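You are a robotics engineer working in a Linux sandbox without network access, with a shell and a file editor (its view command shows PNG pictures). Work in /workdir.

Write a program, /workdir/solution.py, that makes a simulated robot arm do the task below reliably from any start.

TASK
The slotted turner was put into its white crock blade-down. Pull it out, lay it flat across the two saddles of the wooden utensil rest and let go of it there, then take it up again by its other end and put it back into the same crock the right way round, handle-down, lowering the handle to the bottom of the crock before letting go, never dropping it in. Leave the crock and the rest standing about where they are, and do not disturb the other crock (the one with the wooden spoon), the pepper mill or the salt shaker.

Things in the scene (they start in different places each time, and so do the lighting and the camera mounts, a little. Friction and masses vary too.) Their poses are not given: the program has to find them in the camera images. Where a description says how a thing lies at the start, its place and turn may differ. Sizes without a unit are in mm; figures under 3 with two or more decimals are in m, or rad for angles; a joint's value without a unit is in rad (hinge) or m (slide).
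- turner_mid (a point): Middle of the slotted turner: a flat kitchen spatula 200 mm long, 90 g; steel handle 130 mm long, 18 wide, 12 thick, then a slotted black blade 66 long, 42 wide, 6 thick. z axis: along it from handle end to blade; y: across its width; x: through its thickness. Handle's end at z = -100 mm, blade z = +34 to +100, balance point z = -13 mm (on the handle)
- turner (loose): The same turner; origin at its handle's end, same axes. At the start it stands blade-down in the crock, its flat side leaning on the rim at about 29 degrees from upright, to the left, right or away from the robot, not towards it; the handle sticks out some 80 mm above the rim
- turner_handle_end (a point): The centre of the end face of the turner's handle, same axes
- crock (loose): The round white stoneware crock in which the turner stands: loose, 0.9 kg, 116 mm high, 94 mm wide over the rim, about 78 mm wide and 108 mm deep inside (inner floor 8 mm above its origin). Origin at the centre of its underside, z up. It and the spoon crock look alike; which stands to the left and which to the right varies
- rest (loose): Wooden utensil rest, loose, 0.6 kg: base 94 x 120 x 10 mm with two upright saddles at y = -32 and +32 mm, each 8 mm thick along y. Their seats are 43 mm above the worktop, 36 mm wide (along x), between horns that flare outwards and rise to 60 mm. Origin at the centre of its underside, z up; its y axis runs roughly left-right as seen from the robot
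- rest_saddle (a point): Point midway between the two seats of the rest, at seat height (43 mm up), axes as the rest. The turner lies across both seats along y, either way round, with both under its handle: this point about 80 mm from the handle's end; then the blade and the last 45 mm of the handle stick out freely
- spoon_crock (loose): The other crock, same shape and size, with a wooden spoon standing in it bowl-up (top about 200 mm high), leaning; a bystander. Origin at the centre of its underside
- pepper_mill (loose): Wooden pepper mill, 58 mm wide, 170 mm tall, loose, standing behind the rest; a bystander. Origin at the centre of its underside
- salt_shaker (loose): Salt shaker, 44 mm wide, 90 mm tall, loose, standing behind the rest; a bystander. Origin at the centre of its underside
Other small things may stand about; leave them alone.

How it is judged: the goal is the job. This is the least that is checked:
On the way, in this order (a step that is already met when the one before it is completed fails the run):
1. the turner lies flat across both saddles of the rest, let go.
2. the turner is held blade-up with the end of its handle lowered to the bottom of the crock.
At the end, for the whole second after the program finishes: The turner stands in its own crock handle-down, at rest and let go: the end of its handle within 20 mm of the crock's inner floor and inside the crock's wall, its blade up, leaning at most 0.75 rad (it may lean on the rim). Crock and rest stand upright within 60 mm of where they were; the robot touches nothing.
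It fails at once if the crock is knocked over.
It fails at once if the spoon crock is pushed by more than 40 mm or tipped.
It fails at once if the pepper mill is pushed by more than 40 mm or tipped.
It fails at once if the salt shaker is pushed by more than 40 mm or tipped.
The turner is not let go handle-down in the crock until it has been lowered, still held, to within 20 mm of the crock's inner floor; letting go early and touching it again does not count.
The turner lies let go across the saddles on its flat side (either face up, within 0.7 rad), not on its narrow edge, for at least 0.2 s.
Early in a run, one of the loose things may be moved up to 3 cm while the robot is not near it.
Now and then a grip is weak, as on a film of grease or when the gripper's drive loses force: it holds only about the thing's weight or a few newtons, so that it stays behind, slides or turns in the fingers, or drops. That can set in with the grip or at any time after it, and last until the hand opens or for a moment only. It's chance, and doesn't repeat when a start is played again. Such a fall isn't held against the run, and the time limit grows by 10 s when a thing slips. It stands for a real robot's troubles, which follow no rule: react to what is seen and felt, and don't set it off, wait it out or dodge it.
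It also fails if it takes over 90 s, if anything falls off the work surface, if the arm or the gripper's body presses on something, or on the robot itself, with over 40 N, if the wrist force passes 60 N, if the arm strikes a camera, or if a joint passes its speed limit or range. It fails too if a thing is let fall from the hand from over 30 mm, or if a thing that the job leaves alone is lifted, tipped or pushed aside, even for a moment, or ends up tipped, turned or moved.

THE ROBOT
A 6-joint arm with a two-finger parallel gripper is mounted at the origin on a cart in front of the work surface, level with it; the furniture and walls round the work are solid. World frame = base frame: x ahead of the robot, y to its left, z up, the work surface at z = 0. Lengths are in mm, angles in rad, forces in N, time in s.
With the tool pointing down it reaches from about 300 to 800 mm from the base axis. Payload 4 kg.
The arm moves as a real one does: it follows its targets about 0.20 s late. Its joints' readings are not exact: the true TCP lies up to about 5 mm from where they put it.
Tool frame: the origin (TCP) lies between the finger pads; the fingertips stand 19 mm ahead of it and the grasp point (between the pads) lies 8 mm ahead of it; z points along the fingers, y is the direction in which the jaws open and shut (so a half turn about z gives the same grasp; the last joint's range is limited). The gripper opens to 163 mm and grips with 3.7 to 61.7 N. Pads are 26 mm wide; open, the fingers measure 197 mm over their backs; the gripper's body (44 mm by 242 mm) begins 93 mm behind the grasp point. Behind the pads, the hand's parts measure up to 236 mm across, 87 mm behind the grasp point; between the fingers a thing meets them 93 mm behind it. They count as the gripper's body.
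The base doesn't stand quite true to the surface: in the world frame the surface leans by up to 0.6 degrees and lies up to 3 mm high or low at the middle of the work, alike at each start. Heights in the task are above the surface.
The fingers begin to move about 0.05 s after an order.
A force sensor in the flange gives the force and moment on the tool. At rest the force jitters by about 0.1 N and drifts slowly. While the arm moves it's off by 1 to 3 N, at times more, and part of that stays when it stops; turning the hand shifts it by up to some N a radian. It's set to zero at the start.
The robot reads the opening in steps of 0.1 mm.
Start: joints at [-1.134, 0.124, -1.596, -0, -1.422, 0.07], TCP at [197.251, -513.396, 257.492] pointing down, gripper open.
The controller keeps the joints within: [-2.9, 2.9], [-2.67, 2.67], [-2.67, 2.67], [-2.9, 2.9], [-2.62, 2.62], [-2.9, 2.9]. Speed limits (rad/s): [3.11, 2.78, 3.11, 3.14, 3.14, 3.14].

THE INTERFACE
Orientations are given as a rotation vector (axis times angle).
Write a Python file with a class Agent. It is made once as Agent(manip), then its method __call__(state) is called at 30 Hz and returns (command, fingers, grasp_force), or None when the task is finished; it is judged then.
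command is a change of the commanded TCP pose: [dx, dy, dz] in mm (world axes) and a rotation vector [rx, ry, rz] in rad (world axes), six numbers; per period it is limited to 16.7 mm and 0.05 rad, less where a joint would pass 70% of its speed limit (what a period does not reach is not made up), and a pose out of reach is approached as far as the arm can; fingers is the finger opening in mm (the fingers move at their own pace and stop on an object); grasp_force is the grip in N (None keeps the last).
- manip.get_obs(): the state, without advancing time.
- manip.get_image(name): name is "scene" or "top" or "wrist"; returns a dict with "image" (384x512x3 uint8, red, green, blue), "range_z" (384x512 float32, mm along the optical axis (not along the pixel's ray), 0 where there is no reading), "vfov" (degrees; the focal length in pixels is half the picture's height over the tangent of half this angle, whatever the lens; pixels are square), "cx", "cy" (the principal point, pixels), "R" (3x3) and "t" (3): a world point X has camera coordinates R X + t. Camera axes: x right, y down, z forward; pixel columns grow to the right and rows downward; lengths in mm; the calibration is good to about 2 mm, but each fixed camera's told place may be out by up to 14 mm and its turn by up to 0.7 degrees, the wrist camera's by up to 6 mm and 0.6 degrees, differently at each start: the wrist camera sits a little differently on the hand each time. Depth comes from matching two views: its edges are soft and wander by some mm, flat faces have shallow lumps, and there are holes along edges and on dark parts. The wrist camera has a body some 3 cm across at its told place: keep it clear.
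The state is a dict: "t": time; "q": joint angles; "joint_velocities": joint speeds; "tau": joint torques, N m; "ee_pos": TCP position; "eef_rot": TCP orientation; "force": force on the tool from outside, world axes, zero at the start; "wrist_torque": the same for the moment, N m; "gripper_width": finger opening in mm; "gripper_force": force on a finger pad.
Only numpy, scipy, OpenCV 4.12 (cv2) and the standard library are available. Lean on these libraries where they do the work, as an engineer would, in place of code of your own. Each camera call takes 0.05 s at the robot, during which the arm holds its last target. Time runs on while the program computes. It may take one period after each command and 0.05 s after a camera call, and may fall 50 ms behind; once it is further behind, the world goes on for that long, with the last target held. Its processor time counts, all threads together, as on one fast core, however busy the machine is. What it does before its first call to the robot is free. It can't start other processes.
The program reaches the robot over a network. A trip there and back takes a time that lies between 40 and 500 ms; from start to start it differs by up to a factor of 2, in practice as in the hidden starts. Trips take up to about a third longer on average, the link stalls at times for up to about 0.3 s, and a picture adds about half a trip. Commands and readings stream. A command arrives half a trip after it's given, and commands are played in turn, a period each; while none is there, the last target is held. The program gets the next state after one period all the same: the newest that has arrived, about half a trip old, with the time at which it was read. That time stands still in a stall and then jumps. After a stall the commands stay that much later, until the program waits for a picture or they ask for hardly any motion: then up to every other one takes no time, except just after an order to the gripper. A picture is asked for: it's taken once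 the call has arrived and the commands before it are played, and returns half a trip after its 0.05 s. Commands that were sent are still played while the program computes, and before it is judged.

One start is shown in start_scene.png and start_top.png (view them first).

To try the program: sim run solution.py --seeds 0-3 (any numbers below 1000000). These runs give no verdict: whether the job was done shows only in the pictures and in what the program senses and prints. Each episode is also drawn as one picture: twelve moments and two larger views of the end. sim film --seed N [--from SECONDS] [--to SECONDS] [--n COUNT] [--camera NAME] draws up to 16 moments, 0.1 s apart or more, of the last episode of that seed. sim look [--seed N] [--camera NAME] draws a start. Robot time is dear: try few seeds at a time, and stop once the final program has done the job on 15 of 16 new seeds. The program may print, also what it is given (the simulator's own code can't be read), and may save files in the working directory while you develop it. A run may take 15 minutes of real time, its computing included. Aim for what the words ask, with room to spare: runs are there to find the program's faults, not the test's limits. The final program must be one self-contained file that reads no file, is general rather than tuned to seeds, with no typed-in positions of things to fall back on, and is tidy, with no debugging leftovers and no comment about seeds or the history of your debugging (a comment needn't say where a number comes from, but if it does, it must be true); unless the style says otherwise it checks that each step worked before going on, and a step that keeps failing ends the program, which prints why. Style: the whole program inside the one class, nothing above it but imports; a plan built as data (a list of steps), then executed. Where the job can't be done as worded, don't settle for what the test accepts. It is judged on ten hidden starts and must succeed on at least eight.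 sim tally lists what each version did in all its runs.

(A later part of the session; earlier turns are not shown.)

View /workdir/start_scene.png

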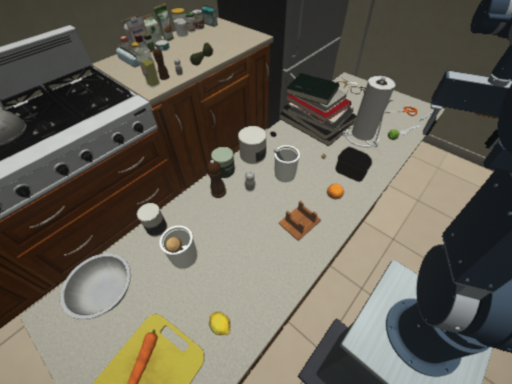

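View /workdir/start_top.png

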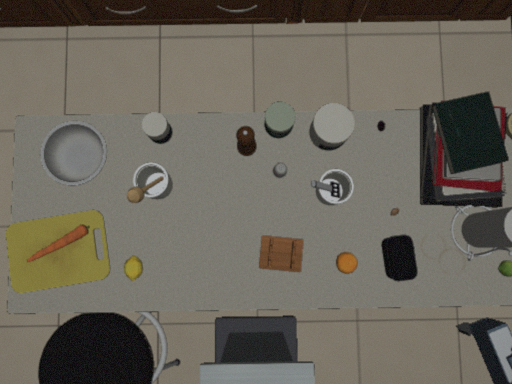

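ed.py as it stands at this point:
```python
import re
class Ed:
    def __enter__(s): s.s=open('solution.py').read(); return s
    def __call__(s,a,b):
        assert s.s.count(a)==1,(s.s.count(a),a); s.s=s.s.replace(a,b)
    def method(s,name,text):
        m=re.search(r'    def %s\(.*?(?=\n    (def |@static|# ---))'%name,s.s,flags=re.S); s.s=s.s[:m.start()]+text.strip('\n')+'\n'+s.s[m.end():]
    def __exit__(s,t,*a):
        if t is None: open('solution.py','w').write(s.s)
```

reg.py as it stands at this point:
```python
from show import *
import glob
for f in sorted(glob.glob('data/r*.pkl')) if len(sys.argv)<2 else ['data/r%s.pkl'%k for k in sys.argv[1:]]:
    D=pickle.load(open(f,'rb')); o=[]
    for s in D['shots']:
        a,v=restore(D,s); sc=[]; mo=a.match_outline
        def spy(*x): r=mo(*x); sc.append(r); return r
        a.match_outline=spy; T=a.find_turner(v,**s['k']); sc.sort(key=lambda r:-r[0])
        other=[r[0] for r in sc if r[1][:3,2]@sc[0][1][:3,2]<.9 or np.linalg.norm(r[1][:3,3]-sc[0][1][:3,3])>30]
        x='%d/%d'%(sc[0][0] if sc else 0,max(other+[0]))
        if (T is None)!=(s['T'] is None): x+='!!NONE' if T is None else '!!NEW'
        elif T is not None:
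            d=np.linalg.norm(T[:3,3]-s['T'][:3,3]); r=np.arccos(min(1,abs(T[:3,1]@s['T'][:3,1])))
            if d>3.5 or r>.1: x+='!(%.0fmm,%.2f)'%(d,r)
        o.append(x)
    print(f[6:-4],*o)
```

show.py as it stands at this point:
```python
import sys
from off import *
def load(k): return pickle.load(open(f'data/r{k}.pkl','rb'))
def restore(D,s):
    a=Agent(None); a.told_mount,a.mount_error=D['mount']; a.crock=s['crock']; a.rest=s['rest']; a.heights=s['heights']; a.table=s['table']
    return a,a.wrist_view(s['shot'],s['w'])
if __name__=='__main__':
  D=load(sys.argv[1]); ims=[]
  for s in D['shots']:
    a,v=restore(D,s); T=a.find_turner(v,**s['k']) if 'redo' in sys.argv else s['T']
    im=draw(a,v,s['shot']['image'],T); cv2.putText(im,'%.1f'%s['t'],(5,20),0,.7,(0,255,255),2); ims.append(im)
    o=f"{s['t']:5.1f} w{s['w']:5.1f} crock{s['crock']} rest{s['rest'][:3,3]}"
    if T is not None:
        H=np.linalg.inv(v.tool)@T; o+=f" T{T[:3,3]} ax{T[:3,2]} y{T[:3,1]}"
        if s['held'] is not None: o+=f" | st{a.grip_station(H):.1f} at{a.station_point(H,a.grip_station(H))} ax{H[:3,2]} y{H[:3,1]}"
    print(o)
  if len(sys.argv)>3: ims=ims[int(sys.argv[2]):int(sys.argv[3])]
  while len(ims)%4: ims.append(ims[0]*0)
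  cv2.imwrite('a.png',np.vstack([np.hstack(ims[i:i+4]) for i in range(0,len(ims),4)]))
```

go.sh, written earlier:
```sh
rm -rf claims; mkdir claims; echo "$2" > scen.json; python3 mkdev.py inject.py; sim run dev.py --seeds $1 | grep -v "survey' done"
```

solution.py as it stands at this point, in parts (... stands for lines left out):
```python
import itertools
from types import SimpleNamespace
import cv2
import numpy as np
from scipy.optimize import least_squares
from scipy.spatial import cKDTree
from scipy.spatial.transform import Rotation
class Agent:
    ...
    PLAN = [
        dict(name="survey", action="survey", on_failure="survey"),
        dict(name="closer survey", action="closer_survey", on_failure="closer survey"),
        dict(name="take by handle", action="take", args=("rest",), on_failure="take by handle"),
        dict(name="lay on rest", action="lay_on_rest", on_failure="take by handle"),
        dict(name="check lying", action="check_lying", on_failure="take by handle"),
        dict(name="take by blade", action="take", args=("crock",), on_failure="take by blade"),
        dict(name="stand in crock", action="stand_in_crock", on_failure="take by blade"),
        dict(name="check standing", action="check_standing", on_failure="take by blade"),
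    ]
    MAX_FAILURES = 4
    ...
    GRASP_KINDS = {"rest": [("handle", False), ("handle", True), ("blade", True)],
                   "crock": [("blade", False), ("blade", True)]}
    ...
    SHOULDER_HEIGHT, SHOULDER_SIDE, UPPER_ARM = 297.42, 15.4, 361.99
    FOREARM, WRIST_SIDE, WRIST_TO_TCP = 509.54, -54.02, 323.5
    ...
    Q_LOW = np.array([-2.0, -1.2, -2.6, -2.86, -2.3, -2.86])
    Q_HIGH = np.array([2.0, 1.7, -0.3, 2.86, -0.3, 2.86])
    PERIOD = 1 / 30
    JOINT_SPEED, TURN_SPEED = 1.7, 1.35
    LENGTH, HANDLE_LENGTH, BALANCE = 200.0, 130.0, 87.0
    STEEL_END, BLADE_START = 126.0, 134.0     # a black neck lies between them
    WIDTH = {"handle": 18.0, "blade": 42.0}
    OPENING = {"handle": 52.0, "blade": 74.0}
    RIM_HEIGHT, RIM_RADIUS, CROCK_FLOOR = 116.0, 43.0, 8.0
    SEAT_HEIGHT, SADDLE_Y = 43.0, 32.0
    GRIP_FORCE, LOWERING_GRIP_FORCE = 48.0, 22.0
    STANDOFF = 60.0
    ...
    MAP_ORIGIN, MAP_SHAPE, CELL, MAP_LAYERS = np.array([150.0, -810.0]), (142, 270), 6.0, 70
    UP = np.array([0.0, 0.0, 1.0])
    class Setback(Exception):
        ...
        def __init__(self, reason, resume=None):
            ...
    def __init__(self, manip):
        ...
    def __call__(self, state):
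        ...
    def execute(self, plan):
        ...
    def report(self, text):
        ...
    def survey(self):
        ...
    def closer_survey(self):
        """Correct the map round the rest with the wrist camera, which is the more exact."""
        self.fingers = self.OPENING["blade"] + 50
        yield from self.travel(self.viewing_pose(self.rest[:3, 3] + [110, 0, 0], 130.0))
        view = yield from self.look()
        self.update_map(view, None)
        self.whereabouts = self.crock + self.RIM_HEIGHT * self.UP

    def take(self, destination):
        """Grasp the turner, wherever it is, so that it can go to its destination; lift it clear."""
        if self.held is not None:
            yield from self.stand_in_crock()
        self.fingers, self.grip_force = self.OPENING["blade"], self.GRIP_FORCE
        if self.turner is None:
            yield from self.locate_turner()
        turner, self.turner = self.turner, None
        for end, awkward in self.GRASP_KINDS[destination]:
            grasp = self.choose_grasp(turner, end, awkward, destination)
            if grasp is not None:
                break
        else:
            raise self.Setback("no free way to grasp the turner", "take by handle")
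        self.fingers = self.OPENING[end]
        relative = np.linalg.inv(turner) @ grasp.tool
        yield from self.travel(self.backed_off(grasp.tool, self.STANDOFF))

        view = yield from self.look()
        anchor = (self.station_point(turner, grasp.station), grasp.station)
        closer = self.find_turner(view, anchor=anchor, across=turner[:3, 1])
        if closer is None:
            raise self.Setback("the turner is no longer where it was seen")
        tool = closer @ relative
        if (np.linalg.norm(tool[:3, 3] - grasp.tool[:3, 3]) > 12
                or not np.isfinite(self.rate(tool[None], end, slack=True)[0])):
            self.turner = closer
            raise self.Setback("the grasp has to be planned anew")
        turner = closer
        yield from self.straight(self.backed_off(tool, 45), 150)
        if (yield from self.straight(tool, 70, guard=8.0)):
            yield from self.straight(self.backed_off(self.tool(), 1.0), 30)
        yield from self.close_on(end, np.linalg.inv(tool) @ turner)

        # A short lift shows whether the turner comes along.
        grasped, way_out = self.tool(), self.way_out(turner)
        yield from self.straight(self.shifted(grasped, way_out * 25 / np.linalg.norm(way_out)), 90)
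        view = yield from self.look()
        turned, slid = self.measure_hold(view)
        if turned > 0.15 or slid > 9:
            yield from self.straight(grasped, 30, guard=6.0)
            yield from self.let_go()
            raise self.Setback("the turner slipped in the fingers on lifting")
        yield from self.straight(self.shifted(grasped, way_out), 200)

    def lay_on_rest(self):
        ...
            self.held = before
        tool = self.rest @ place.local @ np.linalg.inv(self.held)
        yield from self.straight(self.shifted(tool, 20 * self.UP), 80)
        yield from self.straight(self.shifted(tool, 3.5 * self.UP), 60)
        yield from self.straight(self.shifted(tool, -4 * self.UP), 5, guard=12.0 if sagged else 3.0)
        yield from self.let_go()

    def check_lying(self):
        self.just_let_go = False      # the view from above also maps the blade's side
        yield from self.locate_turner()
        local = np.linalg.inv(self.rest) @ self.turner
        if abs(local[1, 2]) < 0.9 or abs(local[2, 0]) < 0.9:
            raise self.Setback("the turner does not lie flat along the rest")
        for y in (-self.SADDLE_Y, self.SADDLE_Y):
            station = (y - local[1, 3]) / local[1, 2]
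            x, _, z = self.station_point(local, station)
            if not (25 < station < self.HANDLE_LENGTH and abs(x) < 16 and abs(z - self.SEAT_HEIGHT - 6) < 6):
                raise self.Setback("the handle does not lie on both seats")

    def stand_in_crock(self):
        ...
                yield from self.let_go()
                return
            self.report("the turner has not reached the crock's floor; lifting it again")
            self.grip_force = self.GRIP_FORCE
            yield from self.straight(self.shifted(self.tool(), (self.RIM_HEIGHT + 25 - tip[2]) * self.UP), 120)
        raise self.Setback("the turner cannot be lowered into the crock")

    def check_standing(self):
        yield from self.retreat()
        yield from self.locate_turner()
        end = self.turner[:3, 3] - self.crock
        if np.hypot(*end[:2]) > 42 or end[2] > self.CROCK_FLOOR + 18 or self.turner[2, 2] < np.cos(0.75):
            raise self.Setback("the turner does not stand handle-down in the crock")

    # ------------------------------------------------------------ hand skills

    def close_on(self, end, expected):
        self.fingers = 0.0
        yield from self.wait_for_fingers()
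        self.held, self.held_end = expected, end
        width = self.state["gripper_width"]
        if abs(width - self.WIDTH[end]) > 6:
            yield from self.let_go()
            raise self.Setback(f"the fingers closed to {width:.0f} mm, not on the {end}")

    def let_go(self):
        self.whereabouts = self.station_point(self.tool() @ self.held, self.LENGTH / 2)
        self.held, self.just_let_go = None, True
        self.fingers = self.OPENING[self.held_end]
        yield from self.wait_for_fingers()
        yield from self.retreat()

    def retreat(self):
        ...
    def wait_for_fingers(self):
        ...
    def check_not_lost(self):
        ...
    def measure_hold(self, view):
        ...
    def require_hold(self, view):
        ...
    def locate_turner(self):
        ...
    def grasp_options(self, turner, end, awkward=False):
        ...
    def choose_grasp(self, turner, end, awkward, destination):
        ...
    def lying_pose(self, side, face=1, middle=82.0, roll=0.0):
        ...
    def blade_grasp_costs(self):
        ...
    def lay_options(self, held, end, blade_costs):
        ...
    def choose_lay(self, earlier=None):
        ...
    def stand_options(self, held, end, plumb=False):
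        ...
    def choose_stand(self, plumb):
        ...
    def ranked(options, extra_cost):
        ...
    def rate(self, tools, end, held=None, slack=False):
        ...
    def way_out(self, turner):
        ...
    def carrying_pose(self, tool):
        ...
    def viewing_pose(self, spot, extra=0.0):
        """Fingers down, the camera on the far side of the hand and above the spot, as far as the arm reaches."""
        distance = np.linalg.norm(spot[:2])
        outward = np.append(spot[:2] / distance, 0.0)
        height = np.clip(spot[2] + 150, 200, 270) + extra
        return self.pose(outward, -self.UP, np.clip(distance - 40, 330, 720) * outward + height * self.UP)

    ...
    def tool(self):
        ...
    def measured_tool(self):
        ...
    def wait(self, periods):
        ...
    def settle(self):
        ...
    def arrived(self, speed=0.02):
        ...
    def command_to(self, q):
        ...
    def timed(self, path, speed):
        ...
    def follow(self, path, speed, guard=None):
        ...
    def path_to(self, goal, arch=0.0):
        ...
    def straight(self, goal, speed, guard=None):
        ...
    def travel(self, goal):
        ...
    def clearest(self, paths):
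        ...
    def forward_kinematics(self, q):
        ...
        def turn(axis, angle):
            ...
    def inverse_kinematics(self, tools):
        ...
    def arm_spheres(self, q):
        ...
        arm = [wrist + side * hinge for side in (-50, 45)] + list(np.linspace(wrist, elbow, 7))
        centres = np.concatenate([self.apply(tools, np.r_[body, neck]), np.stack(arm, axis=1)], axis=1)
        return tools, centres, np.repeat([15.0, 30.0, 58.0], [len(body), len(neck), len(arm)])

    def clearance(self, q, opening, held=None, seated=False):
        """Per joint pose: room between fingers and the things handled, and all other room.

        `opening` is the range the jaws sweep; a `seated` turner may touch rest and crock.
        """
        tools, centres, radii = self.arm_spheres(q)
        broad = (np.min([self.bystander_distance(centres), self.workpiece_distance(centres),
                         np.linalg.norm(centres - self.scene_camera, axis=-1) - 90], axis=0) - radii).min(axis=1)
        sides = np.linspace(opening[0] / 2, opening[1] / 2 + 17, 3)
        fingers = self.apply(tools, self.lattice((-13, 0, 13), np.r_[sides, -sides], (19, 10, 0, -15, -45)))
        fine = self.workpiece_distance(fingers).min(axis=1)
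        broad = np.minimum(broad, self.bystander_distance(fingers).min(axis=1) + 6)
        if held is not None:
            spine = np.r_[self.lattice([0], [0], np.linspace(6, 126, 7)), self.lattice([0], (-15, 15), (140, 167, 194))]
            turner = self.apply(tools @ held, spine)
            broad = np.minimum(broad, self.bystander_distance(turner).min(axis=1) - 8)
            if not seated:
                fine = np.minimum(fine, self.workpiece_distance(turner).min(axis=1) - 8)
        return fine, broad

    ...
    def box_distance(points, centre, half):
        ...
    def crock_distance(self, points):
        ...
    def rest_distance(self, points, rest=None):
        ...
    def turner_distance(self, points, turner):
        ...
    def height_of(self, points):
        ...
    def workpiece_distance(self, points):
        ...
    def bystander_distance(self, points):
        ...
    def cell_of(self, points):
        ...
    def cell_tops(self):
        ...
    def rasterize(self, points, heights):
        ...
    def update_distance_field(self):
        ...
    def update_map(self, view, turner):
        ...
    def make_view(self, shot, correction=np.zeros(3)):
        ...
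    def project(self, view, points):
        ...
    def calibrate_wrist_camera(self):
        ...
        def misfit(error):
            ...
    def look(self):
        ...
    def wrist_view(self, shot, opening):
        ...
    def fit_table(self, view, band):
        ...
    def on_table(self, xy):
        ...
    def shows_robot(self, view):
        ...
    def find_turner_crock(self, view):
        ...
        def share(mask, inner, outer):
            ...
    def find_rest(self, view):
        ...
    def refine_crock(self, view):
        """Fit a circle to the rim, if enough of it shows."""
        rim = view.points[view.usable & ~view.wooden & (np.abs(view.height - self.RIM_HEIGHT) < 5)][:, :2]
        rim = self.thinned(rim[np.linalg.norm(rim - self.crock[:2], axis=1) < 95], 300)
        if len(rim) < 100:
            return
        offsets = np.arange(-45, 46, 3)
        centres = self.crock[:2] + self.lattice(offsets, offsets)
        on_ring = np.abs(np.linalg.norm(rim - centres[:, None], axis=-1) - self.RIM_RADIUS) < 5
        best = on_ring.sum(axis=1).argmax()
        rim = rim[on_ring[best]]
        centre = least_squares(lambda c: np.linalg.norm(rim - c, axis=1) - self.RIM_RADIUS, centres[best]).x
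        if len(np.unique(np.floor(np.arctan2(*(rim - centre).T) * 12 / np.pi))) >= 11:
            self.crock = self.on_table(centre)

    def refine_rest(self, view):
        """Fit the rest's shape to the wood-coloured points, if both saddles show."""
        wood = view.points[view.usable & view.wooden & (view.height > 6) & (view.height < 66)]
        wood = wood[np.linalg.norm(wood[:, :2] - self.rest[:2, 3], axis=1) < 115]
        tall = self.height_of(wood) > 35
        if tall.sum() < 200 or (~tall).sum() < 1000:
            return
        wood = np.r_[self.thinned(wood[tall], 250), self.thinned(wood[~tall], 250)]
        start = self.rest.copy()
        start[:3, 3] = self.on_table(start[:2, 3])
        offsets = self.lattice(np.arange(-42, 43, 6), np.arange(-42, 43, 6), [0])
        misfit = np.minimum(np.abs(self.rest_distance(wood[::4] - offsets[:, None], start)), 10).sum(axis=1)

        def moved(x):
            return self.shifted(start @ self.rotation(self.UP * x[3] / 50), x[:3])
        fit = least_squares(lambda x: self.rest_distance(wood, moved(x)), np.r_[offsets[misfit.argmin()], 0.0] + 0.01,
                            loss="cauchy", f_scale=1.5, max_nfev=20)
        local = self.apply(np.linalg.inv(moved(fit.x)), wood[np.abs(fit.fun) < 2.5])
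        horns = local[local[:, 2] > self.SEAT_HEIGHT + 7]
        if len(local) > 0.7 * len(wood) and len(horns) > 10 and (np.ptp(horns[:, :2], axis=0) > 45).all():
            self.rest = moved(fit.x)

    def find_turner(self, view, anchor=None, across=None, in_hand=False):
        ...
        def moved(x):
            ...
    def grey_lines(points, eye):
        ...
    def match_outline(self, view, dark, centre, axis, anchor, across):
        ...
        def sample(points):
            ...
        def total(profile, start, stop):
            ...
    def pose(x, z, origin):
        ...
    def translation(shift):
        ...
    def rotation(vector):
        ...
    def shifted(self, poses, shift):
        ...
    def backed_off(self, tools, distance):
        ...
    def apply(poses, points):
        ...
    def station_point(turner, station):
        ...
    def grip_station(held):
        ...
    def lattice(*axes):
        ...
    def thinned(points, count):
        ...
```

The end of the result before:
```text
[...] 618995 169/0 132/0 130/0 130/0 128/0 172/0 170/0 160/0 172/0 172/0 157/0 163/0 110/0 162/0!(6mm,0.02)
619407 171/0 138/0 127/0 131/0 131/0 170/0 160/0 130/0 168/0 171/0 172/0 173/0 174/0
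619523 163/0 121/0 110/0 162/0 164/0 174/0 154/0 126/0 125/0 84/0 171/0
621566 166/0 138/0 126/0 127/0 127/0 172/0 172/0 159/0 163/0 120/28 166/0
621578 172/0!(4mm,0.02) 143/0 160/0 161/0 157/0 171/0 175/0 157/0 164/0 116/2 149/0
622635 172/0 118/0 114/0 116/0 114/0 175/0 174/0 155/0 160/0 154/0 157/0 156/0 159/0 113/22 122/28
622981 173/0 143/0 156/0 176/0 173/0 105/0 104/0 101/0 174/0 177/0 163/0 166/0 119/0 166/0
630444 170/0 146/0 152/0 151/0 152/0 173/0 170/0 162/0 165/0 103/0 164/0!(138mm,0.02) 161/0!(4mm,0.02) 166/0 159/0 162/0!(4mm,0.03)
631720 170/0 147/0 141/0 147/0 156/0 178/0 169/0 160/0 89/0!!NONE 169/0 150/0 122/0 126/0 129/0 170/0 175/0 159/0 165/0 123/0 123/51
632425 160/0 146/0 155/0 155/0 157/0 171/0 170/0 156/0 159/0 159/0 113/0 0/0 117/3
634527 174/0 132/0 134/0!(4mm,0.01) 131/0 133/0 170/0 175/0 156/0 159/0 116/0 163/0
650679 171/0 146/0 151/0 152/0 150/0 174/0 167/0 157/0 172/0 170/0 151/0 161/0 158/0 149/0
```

```bash
cd /workdir; python3 - <<'E'
from ed import *
with Ed() as r:
    r("""        steel = read & (np.abs(gap) < tolerance) & ~dark[pixel] & ~view.wooden[pixel] & (view.height[pixel] > 4.5)
        handle = ((visible & read) * (2.0 * steel - 1))[:3].mean(axis=0) - (visible & steel)[3:].mean(axis=0)
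""","""        solid = read & (np.abs(gap) < tolerance) & ~view.wooden[pixel] & (view.height[pixel] > 4.5)
        steel = solid & ~dark[pixel]
        handle = ((visible & read) * (2.0 * steel - 1))[:3].mean(axis=0) - (visible & solid)[3:].max(axis=0)
""")
    r("mapped = cv2.dilate(self.heights, np.ones((3, 3)))","mapped = cv2.dilate(self.heights, np.ones((5, 5)))")
    r("100.0 if anchor is None","90.0 if anchor is None")
E
OMP_NUM_THREADS=1 python3 reg.py 590728 601647 613775 631720 622635 612727 632425; python3 - <<'E'
from show import *
ims=[]
for k,i in (('590728',10),('590728',15),('601647',14),('631720',8),('622635',14),('631720',19),('612727',10),('632425',12)):
    D=load(k); s=D['shots'][i]; a,v=restore(D,s); T=a.find_turner(v,**s['k']); ims.append(draw(a,v,s['shot']['image'],T))
cv2.imwrite('a.png',np.vstack([np.hstack(ims[i:i+4]) for i in (0,4)]))
E
```

View /workdir/a.png

```text
590728 165/0 143/0 146/0 142/0 147/0 149/0 108/0 112/0 144/0 144/0 147/0!(1mm,0.33) 164/0 156/0 156/0 111/0 107/45
601647 171/0 142/0!(4mm,0.03) 153/0 156/0 155/0!(4mm,0.01) 171/0 172/0 161/0 176/0 174/0 156/0 158/0 109/0!(6mm,0.04) 109/93!(1098mm,1.36) 59/0!!NONE
613775 173/0 135/0 130/0 23/20 3/0 -2/0 0/0 42/2 2/0 26/20 5/0 -2/0 0/0 46/1 2/2 18/17 8/0 -2/0 0/0 51/2 5/3 36/22 4/0 -2/0 0/0!!NONE -58/0
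631720 171/0 146/0 141/0 147/0 156/0 171/0 169/0 160/0 90/0 169/0 150/0 122/0 126/0 129/0 170/0 175/0 159/0 165/0 123/0 123/4
622635 172/0 117/0 114/0 116/0 114/0 175/0 174/0 155/0 160/0 147/0 157/0 156/0 159/0 113/22 122/17
612727 172/0 118/0 117/0 165/0 163/0 171/0 155/0 130/0 126/0 132/0 64/0 0/0 0/0 -2/0 0/0 0/0 0/0 0/0 0/0 0/0 0/0 0/0 0/0 0/0 0/0 0/0 0/0 0/0 0/0 0/0 0/0
632425 166/0 146/0 155/0 155/0 157/0 171/0 170/0 156/0 159/0 159/0 112/0 0/0 123/3
```

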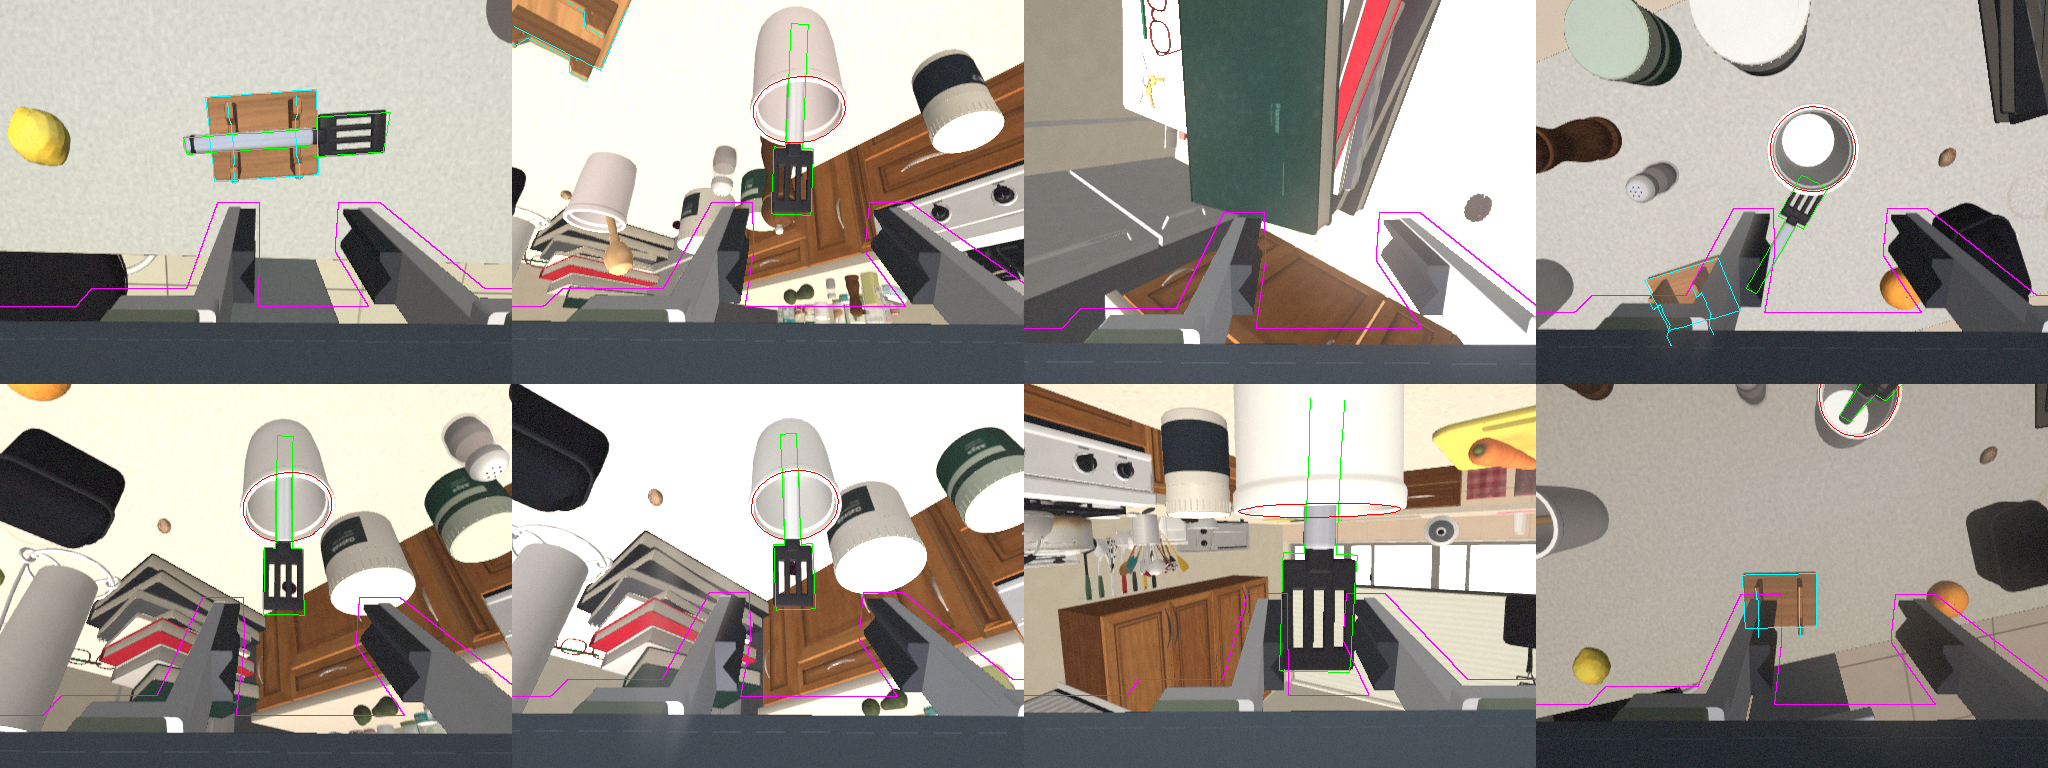

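```bash
cd /workdir; python3 - <<'E'
from ed import *
with Ed() as r:
    r("raised = view.usable & (view.height > 4.5) & (view.height < 450) & (view.dark | (view.saturation < 70))",
      "raised = view.usable & (view.depth < 650) & (view.height > 4.5) & (view.dark | (view.saturation < 70))")
    s=r.s; i=s.index("        pose, handle, black = best"); j=s.index("    @staticmethod\n    def grey_lines")
    r.s=s[:i]+'''        pose, handle, black = best
        pose = self.refine_turner(pose, handle, points[keep & black[raised]])
        if across is not None and pose[:3, 1] @ across < 0:
            pose = pose @ self.rotation(np.pi * self.UP)
        return pose

    def refine_turner(self, pose, handle, black):
        """Fit the turner's shape to its points, leaving it where it is along its length."""
        local = self.apply(np.linalg.inv(pose), black)
        blade = black[(np.hypot(local[:, 0], local[:, 1]) < 24) & (np.abs(local[:, 2] - 167) < 33)]
        surface = np.r_[self.thinned(handle, 250), self.thinned(blade, 150)]
        middle = self.translation(90 * self.UP)

        def moved(x):
            return pose @ middle @ self.translation([x[0], x[1], 0]) @ self.rotation(x[2:] / 50) @ np.linalg.inv(middle)
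        fits = [least_squares(lambda x: np.r_[self.turner_distance(surface, moved(x)), 0.1 * x], np.r_[[0.01] * 4, roll],
                              loss="cauchy", f_scale=1.5, max_nfev=12) for roll in (-12.0, 12.0)]
        return moved(min(fits, key=lambda fit: fit.cost).x)

'''+s[j:]
E
cat > roll.py <<'E'
from show import *
import glob
from multiprocessing import Pool
def f(fn):
    D=pickle.load(open(fn,'rb')); o=[]; tt=[]
    for s in D['shots']:
        if s['T'] is None: continue
        a,v=restore(D,s); k=dict(s['k']); t=time.process_time(); T=a.find_turner(v,**k); tt.append(time.process_time()-t)
        if T is None: o.append('None'); continue
        if s['held'] is None: o.append('%d'%(100*abs(T[2,1]))+('!%d'%np.linalg.norm(T[:3,3]-s['T'][:3,3]) if np.linalg.norm(T[:3,3]-s['T'][:3,3])>6 else ''))
        else: H=np.linalg.inv(v.tool)@T; o.append('h%d/%d'%(100*abs(H[1,0]),100*abs(H[1,2])))
    return fn[6:-4],' '.join(o),'%.2f %.2f'%(np.mean(tt),max(tt))
for r in Pool(4).map(f,sorted(glob.glob('data/r*.pkl'))): print(*r)
E
OMP_NUM_THREADS=1 OPENBLAS_NUM_THREADS=1 python3 roll.py
```

```text
590410 0 1 h0/0 h0/0 h1/0 0 1 h0/0 h0/0 h0/1 0!134 2 1 1 0 0.10 0.14
590728 9 0 h0/1 h3/0 h3/0 1 1 h2/0 h2/0 h2/0 0 0 h0/0 h0/0 h0/0 0 0.09 0.11
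601647 3 0 h12/2 h12/2 h12/1 0 0 h0/1 4 4 h4/4 h5/1 h4/3 1!290 None 0.11 0.20
605321 1 1 h0/0 h0/0 h0/0 0 0 h0/0 h0/0 h0/2 1 0.09 0.12
611333 8 1 h0/0 h0/0 h0/0 0 1 h14/0 h14/1 h13/1 0 0.09 0.13
612727 0 2 h1/0 h0/0 h0/0 0 0 h0/2 h1/0 h0/0 h2/4 0.09 0.12
613775 0 2 h0/0 None 0.12 0.17
618995 0 0 h1/0 h0/0 h0/0 2 1 h1/0 1 0 h0/1 h0/1 h1/2 1 0.11 0.16
619407 0 1 h0/0 h0/0 h0/0 0 1 h0/2 0 1 0 1 0 0.10 0.14
619523 1 1 h0/0 h1/0 h0/0 0 0 h0/0 h1/0 h0/0 0 0.09 0.15
621566 9 1 h0/0 h0/0 h0/0 0 0 h0/1 h0/1 h0/1 0 0.12 0.18
621578 2!6 0 h1/1 h0/1 h0/0 0 1 h0/1 h0/1 h0/1 1 0.08 0.11
622635 0 3 h1/0 h2/0 h3/0 0 0 h0/1 h0/1 1 2 h0/0 h0/0 h0/1 1 0.09 0.12
622981 1 0 h0/0 0 0 h1/0 h0/2 h1/4 1 0 h1/1 h1/2 h0/3 0 0.09 0.13
630444 1 1 h0/0 h0/0 h0/0 0 0 h2/1 h0/1 h0/3 0!138 3 2 0 3 0.09 0.11
631720 0 1 h0/0 h0/0 h0/0 0 0 h0/1 1 0 1 h0/0 h0/0 h0/0 1 0 h1/0 h1/0 h1/0 1 0.10 0.17
632425 0 1 h0/0 h0/0 h1/0 0 0 h0/0 h1/0 h1/0 h0/0 1 0.09 0.12
634527 1 2 h0/0 h0/0 h0/0 0 0 h0/1 h1/1 h2/2 0 0.09 0.12
650679 9 0 h1/0 h1/1 h0/0 1 1 h0/2 0 0 h1/0 h0/0 h1/0 0 0.08 0.10
```

```bash
cd /workdir; python3 - <<'E'
from ed import *
with Ed() as r:
    r.method('take','''
    def take(self, destination):
        """Grasp the turner, wherever it is, so that it can go to its destination; lift it clear."""
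        if self.held is not None:
            yield from self.stand_in_crock()
        elif self.fingers == 0 and self.tool()[2, 3] < self.LENGTH + 50:
            yield from self.let_go()
        self.fingers, self.grip_force = self.OPENING["blade"], self.GRIP_FORCE
        if self.turner is None:
            yield from self.locate_turner()
        grasp, turner = yield from self.line_up(destination)

        yield from self.straight(self.backed_off(grasp.tool, 45), 150)
        touched = yield from self.straight(self.backed_off(grasp.tool, 6 if grasp.awkward else 0), 70, guard=8.0)
        if grasp.awkward and not touched:
            touched = yield from self.straight(grasp.tool, 6, guard=4.0)
        if touched:
            yield from self.straight(self.backed_off(self.tool(), 1.0), 30)
        yield from self.close_on(grasp.end, np.linalg.inv(grasp.tool) @ turner)

        # A short lift shows whether the turner comes along.
        grasped, way_out = self.tool(), self.way_out(turner)
        yield from self.straight(self.shifted(grasped, way_out * 25 / np.linalg.norm(way_out)), 90)
        view = yield from self.look()
        turned, slid = self.measure_hold(view)
        if turned > 0.15 or slid > 9:
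            yield from self.straight(grasped, 30, guard=6.0)
            yield from self.let_go()
            raise self.Setback("the turner slipped in the fingers on lifting")
        yield from self.straight(self.shifted(grasped, way_out), 200)
''')
    r('''    def close_on(self, end, expected):''','''    def line_up(self, destination):
        """Bring the open hand in front of a grasp; return it and the turner, as seen from there."""
        turner = self.turner
        try:
            for end, awkward in self.GRASP_KINDS[destination]:
                grasp = self.choose_grasp(turner, end, awkward, destination)
                if grasp is not None:
                    break
            else:
                raise self.Setback("no free way to grasp the turner", "take by handle")
            self.fingers = self.OPENING[end]
            yield from self.travel(self.backed_off(grasp.tool, self.STANDOFF))
        finally:
            self.turner = None
        view = yield from self.look()
        anchor = (self.station_point(turner, grasp.station), grasp.station)
        closer = self.find_turner(view, anchor=anchor, across=turner[:3, 1])
        if closer is None:
            raise self.Setback("the turner is no longer where it was seen")
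        tool = closer @ np.linalg.inv(turner) @ grasp.tool
        if (np.linalg.norm(tool[:3, 3] - grasp.tool[:3, 3]) > 12
                or not np.isfinite(self.rate(tool[None], end, slack=True)[0])):
            self.turner = closer
            raise self.Setback("the grasp has to be planned anew")
        return SimpleNamespace(tool=tool, end=end, awkward=awkward), closer

    def close_on(self, end, expected):''')
    r("""        self.whereabouts = self.station_point(self.tool() @ self.held, self.LENGTH / 2)
        self.held, self.just""","""        if self.held is not None:
            self.whereabouts = self.station_point(self.tool() @ self.held, self.LENGTH / 2)
        self.held, self.just""")
    r("""        if held is not None:
            spine =""","""        if self.turner is not None and not seated:
            fine = np.minimum(fine, self.turner_distance(fingers, self.turner).min(axis=1))
            broad = np.minimum(broad, (self.turner_distance(centres, self.turner) - radii).min(axis=1))
        if held is not None:
            spine =""")
    r("a `seated` turner may touch rest and crock.","when `seated`, the turner may touch hand, rest and crock.")
    r("np.clip(spot[2] + 150, 200, 270)","np.clip(spot[2] + 170, 200, 270)")
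    r("axis=1) < 95], 300)","axis=1) < 105], 300)")
    r("np.arange(-45, 46, 3)","np.arange(-54, 55, 3)")
    r("axis=1) < 115]","axis=1) < 125]")
    r("self.lattice(np.arange(-42, 43, 6), np.arange(-42, 43, 6), [0])","self.lattice(np.arange(-54, 55, 6), np.arange(-54, 55, 6), [0])")
    r("""    def check_lying(self):
""","""    def check_lying(self):
        \"\"\"Make sure that the handle lies flat on both seats.\"\"\"
""")
    r("""    def check_standing(self):
""","""    def check_standing(self):
        \"\"\"Draw the hand well clear and make sure that the turner stands handle-down.\"\"\"
""")
E
export OMP_NUM_THREADS=1 OPENBLAS_NUM_THREADS=1; python3 ksim.py start 160;python3 ksim.py drop1 60;python3 ksim.py drop2 60; unset OMP_NUM_THREADS OPENBLAS_NUM_THREADS
bash go.sh 22-26 '[["drop","by blade",1.1],["drop","by handle",1.6],["drop","handle",0.1],["moment","by blade",0.2],["drop","by handle",4.2]]'
```

```text
start ok 159 / 160 tmax 45 minb [16, 18, 21, 25, 25, 25] minf [2.1, 5.8, 5.8, 5.8, 5.8, 5.8] v 1.7 cpu 2.0
[((170, 52), 99), ((20, 60), 82), ((169, 60), 35), ((20, 69), 34), ((21, 90), 17), ((20, 79), 15), ((22, 103), 11), ((169, 69), 9), ((169, 79), 7), ((168, 90), 6), ((181, 60), 2), ((182, 52), 1)]
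Counter({"'take by handle' failed: no free way to grasp the turner": 1})
131 False 10 ["'take by handle' failed: no free way to grasp the turner", "'take by handle' failed: no free way to grasp the turner"] ([], -1.57, 50, 99.0, 0.63, 2.0)
drop1 ok 58 / 60 tmax 45 minb [8, 9, 9, 10, 13, 13] minf [1.1, 1.6, 2.0, 2.0, 2.0, 2.0] v 1.7 cpu 1.2
[((170, 52), 38), ((21, 90), 33), ((169, 60), 13), ((82, 90), 12), ((169, 69), 6), ((168, 90), 3), ((180, 90), 3), ((85, 101), 2), ((89, 111), 2), ((97, 90), 1), ((169, 79), 1), ((93, 120), 1), ((79, 79), 1)]
Counter({"'take by handle' failed: no free way to grasp the turner": 2})
32 False 10 ["'take by handle' failed: no free way to grasp the turner", "'take by handle' failed: no free way to grasp the turner"] ([], ([699.0, 151.0, 6.0], 0.29), 50, 65.0, 0.61, 1.1)
48 False 10 ["'take by handle' failed: no free way to grasp the turner", "'take by handle' failed: no free way to grasp the turner"] ([], ([651.0, -141.0, 6.0], 0.13), 50, 65.0, 0.46, 1.2)
drop2 ok 58 / 60 tmax 46 minb [8, 9, 9, 9, 9, 10] minf [1.6, 2.0, 2.0, 2.0, 2.0, 2.0] v 1.7 cpu 1.2
[((168, 90), 23), ((180, 90), 15), ((21, 90), 12), ((170, 52), 12), ((169, 60), 6), ((82, 90), 6), ((169, 69), 2), ((85, 101), 1), ((79, 79), 1)]
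Counter({"'take by blade' failed: no free way to grasp the turner": 22, "'take by handle' failed: no free way to grasp the turner": 2})
32 False 12 ["'take by blade' failed: no free way to grasp the turner", "'take by handle' failed: no free way to grasp the turner"] ([], ([699.0, 151.0, 6.0], 0.29), 50, 65.0, 0.61, 1.0)
48 False 12 ["'take by blade' failed: no free way to grasp the turner", "'take by handle' failed: no free way to grasp the turner"] ([], ([651.0, -141.0, 6.0], 0.13), 50, 65.0, 0.46, 1.2)
seed 22: ran (47.68 s, 1.35 s of it while the program computed)
  peaks (forces smoothed over 0.04 s; joint_speed as a share of its limit): {'wrist_N': 23.23, 'joint_speed': 0.54}
  printed:
    SCENARIO ['moment', 'by blade', 0.2]
    [ 14.0 s] 'take by handle' done
    [ 24.7 s] 'lay on rest' done
    [ 27.5 s] 'check lying' done
    [ 34.7 s] 'take by blade' done
      inject at 34.95
    [ 37.5 s] the turner has moved in the fingers; lining it up again
    [ 44.5 s] 'stand in crock' done
    [ 46.2 s] 'check standing' done
    key 632865
seed 23: ran (52.36 s, 1.62 s of it while the program computed)
  peaks (forces smoothed over 0.04 s; joint_speed as a share of its limit): {'wrist_N': 34.39, 'joint_speed': 0.54}
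  printed:
    SCENARIO ['drop', 'handle', 0.1]
      inject at 11.9
    [ 15.2 s] 'take by handle' failed: the turner slipped in the fingers on lifting
    [ 22.4 s] 'take by handle' done
    [ 30.7 s] 'lay on rest' done
    [ 33.5 s] 'check lying' done
    [ 41.2 s] 'take by blade' done
    [ 49.4 s] 'stand in crock' done
    [ 50.8 s] 'check standing' done
    key 609897
seed 24: ran (18.18 s, 0.69 s of it while the program computed)
  peaks (forces smoothed over 0.04 s; joint_speed as a share of its limit): {'wrist_N': 1.96, 'joint_speed': 0.34}
  printed:
    SCENARIO ['drop', 'by handle', 1.6]
    [ 14.2 s] 'take by handle' done
      inject at 15.8333
    [ 16.6 s] 'lay on rest' failed: the turner cannot be laid down as it is held
    [ 16.6 s] 'take by handle' failed: no free way to the crock
    [ 16.6 s] 'take by handle' failed: no free way to the crock
    [ 16.6 s] 'take by handle' failed: no free way to the crock
    [ 16.6 s] 'take by handle' failed: no free way to the crock
    [ 16.6 s] giving up, as 'take by handle' keeps failing: no free way to the crock
    key 596672
seed 25: ran (101.48 s, 3.92 s of it while the program computed)
  peaks (forces smoothed over 0.04 s; joint_speed as a share of its limit): {'wrist_N': 18.96, 'joint_speed': 0.53}
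  printed:
    SCENARIO ['drop', 'by blade', 1.1]
    [ 14.3 s] 'take by handle' done
    [ 22.6 s] 'lay on rest' done
    [ 25.5 s] 'check lying' done
    [ 32.9 s] 'take by blade' done
      inject at 34.05
    [ 35.0 s] 'stand in crock' failed: the turner slipped out of the fingers
    [ 38.5 s] 'take by blade' failed: no free way to grasp the turner
    [ 48.2 s] 'take by handle' failed: the turner slipped out of the fingers
    [ 58.3 s] 'take by handle' done
    [ 58.8 s] 'lay on rest' failed: the turner slipped out of the fingers
    [ 68.9 s] 'take by handle' done
    [ 79.5 s] 'lay on rest' done
    [ 82.1 s] 'check lying' done
    [ 90.0 s] 'take by blade' done
    [ 98.3 s] 'stand in crock' done
    [ 99.8 s] 'check standing' done
    key 597426
seed 26: ran (54.7 s, 1.6 s of it while the program computed)
  peaks (forces smoothed over 0.04 s; joint_speed as a share of its limit): {'wrist_N': 12.01, 'joint_speed': 0.53}
  printed:
    SCENARIO ['drop', 'by handle', 4.2]
    [ 13.2 s] 'take by handle' done
      inject at 17.3917
    [ 18.4 s] 'lay on rest' failed: the turner slipped out of the fingers
    [ 26.0 s] 'take by handle' done
    [ 33.5 s] 'lay on rest' done
    [ 36.2 s] 'check lying' done
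    [ 43.4 s] 'take by blade' done
    [ 51.7 s] 'stand in crock' done
    [ 53.2 s] 'check standing' done
    key 608358
seed 22 drawn, picture: /workdir/pics/film_32_22.png
seed 23 drawn, picture: /workdir/pics/film_32_23.png
seed 24 drawn, picture: /workdir/pics/film_32_24.png
seed 25 drawn, picture: /workdir/pics/film_32_25.png
seed 26 drawn, picture: /workdir/pics/film_32_26.png
5 run
```

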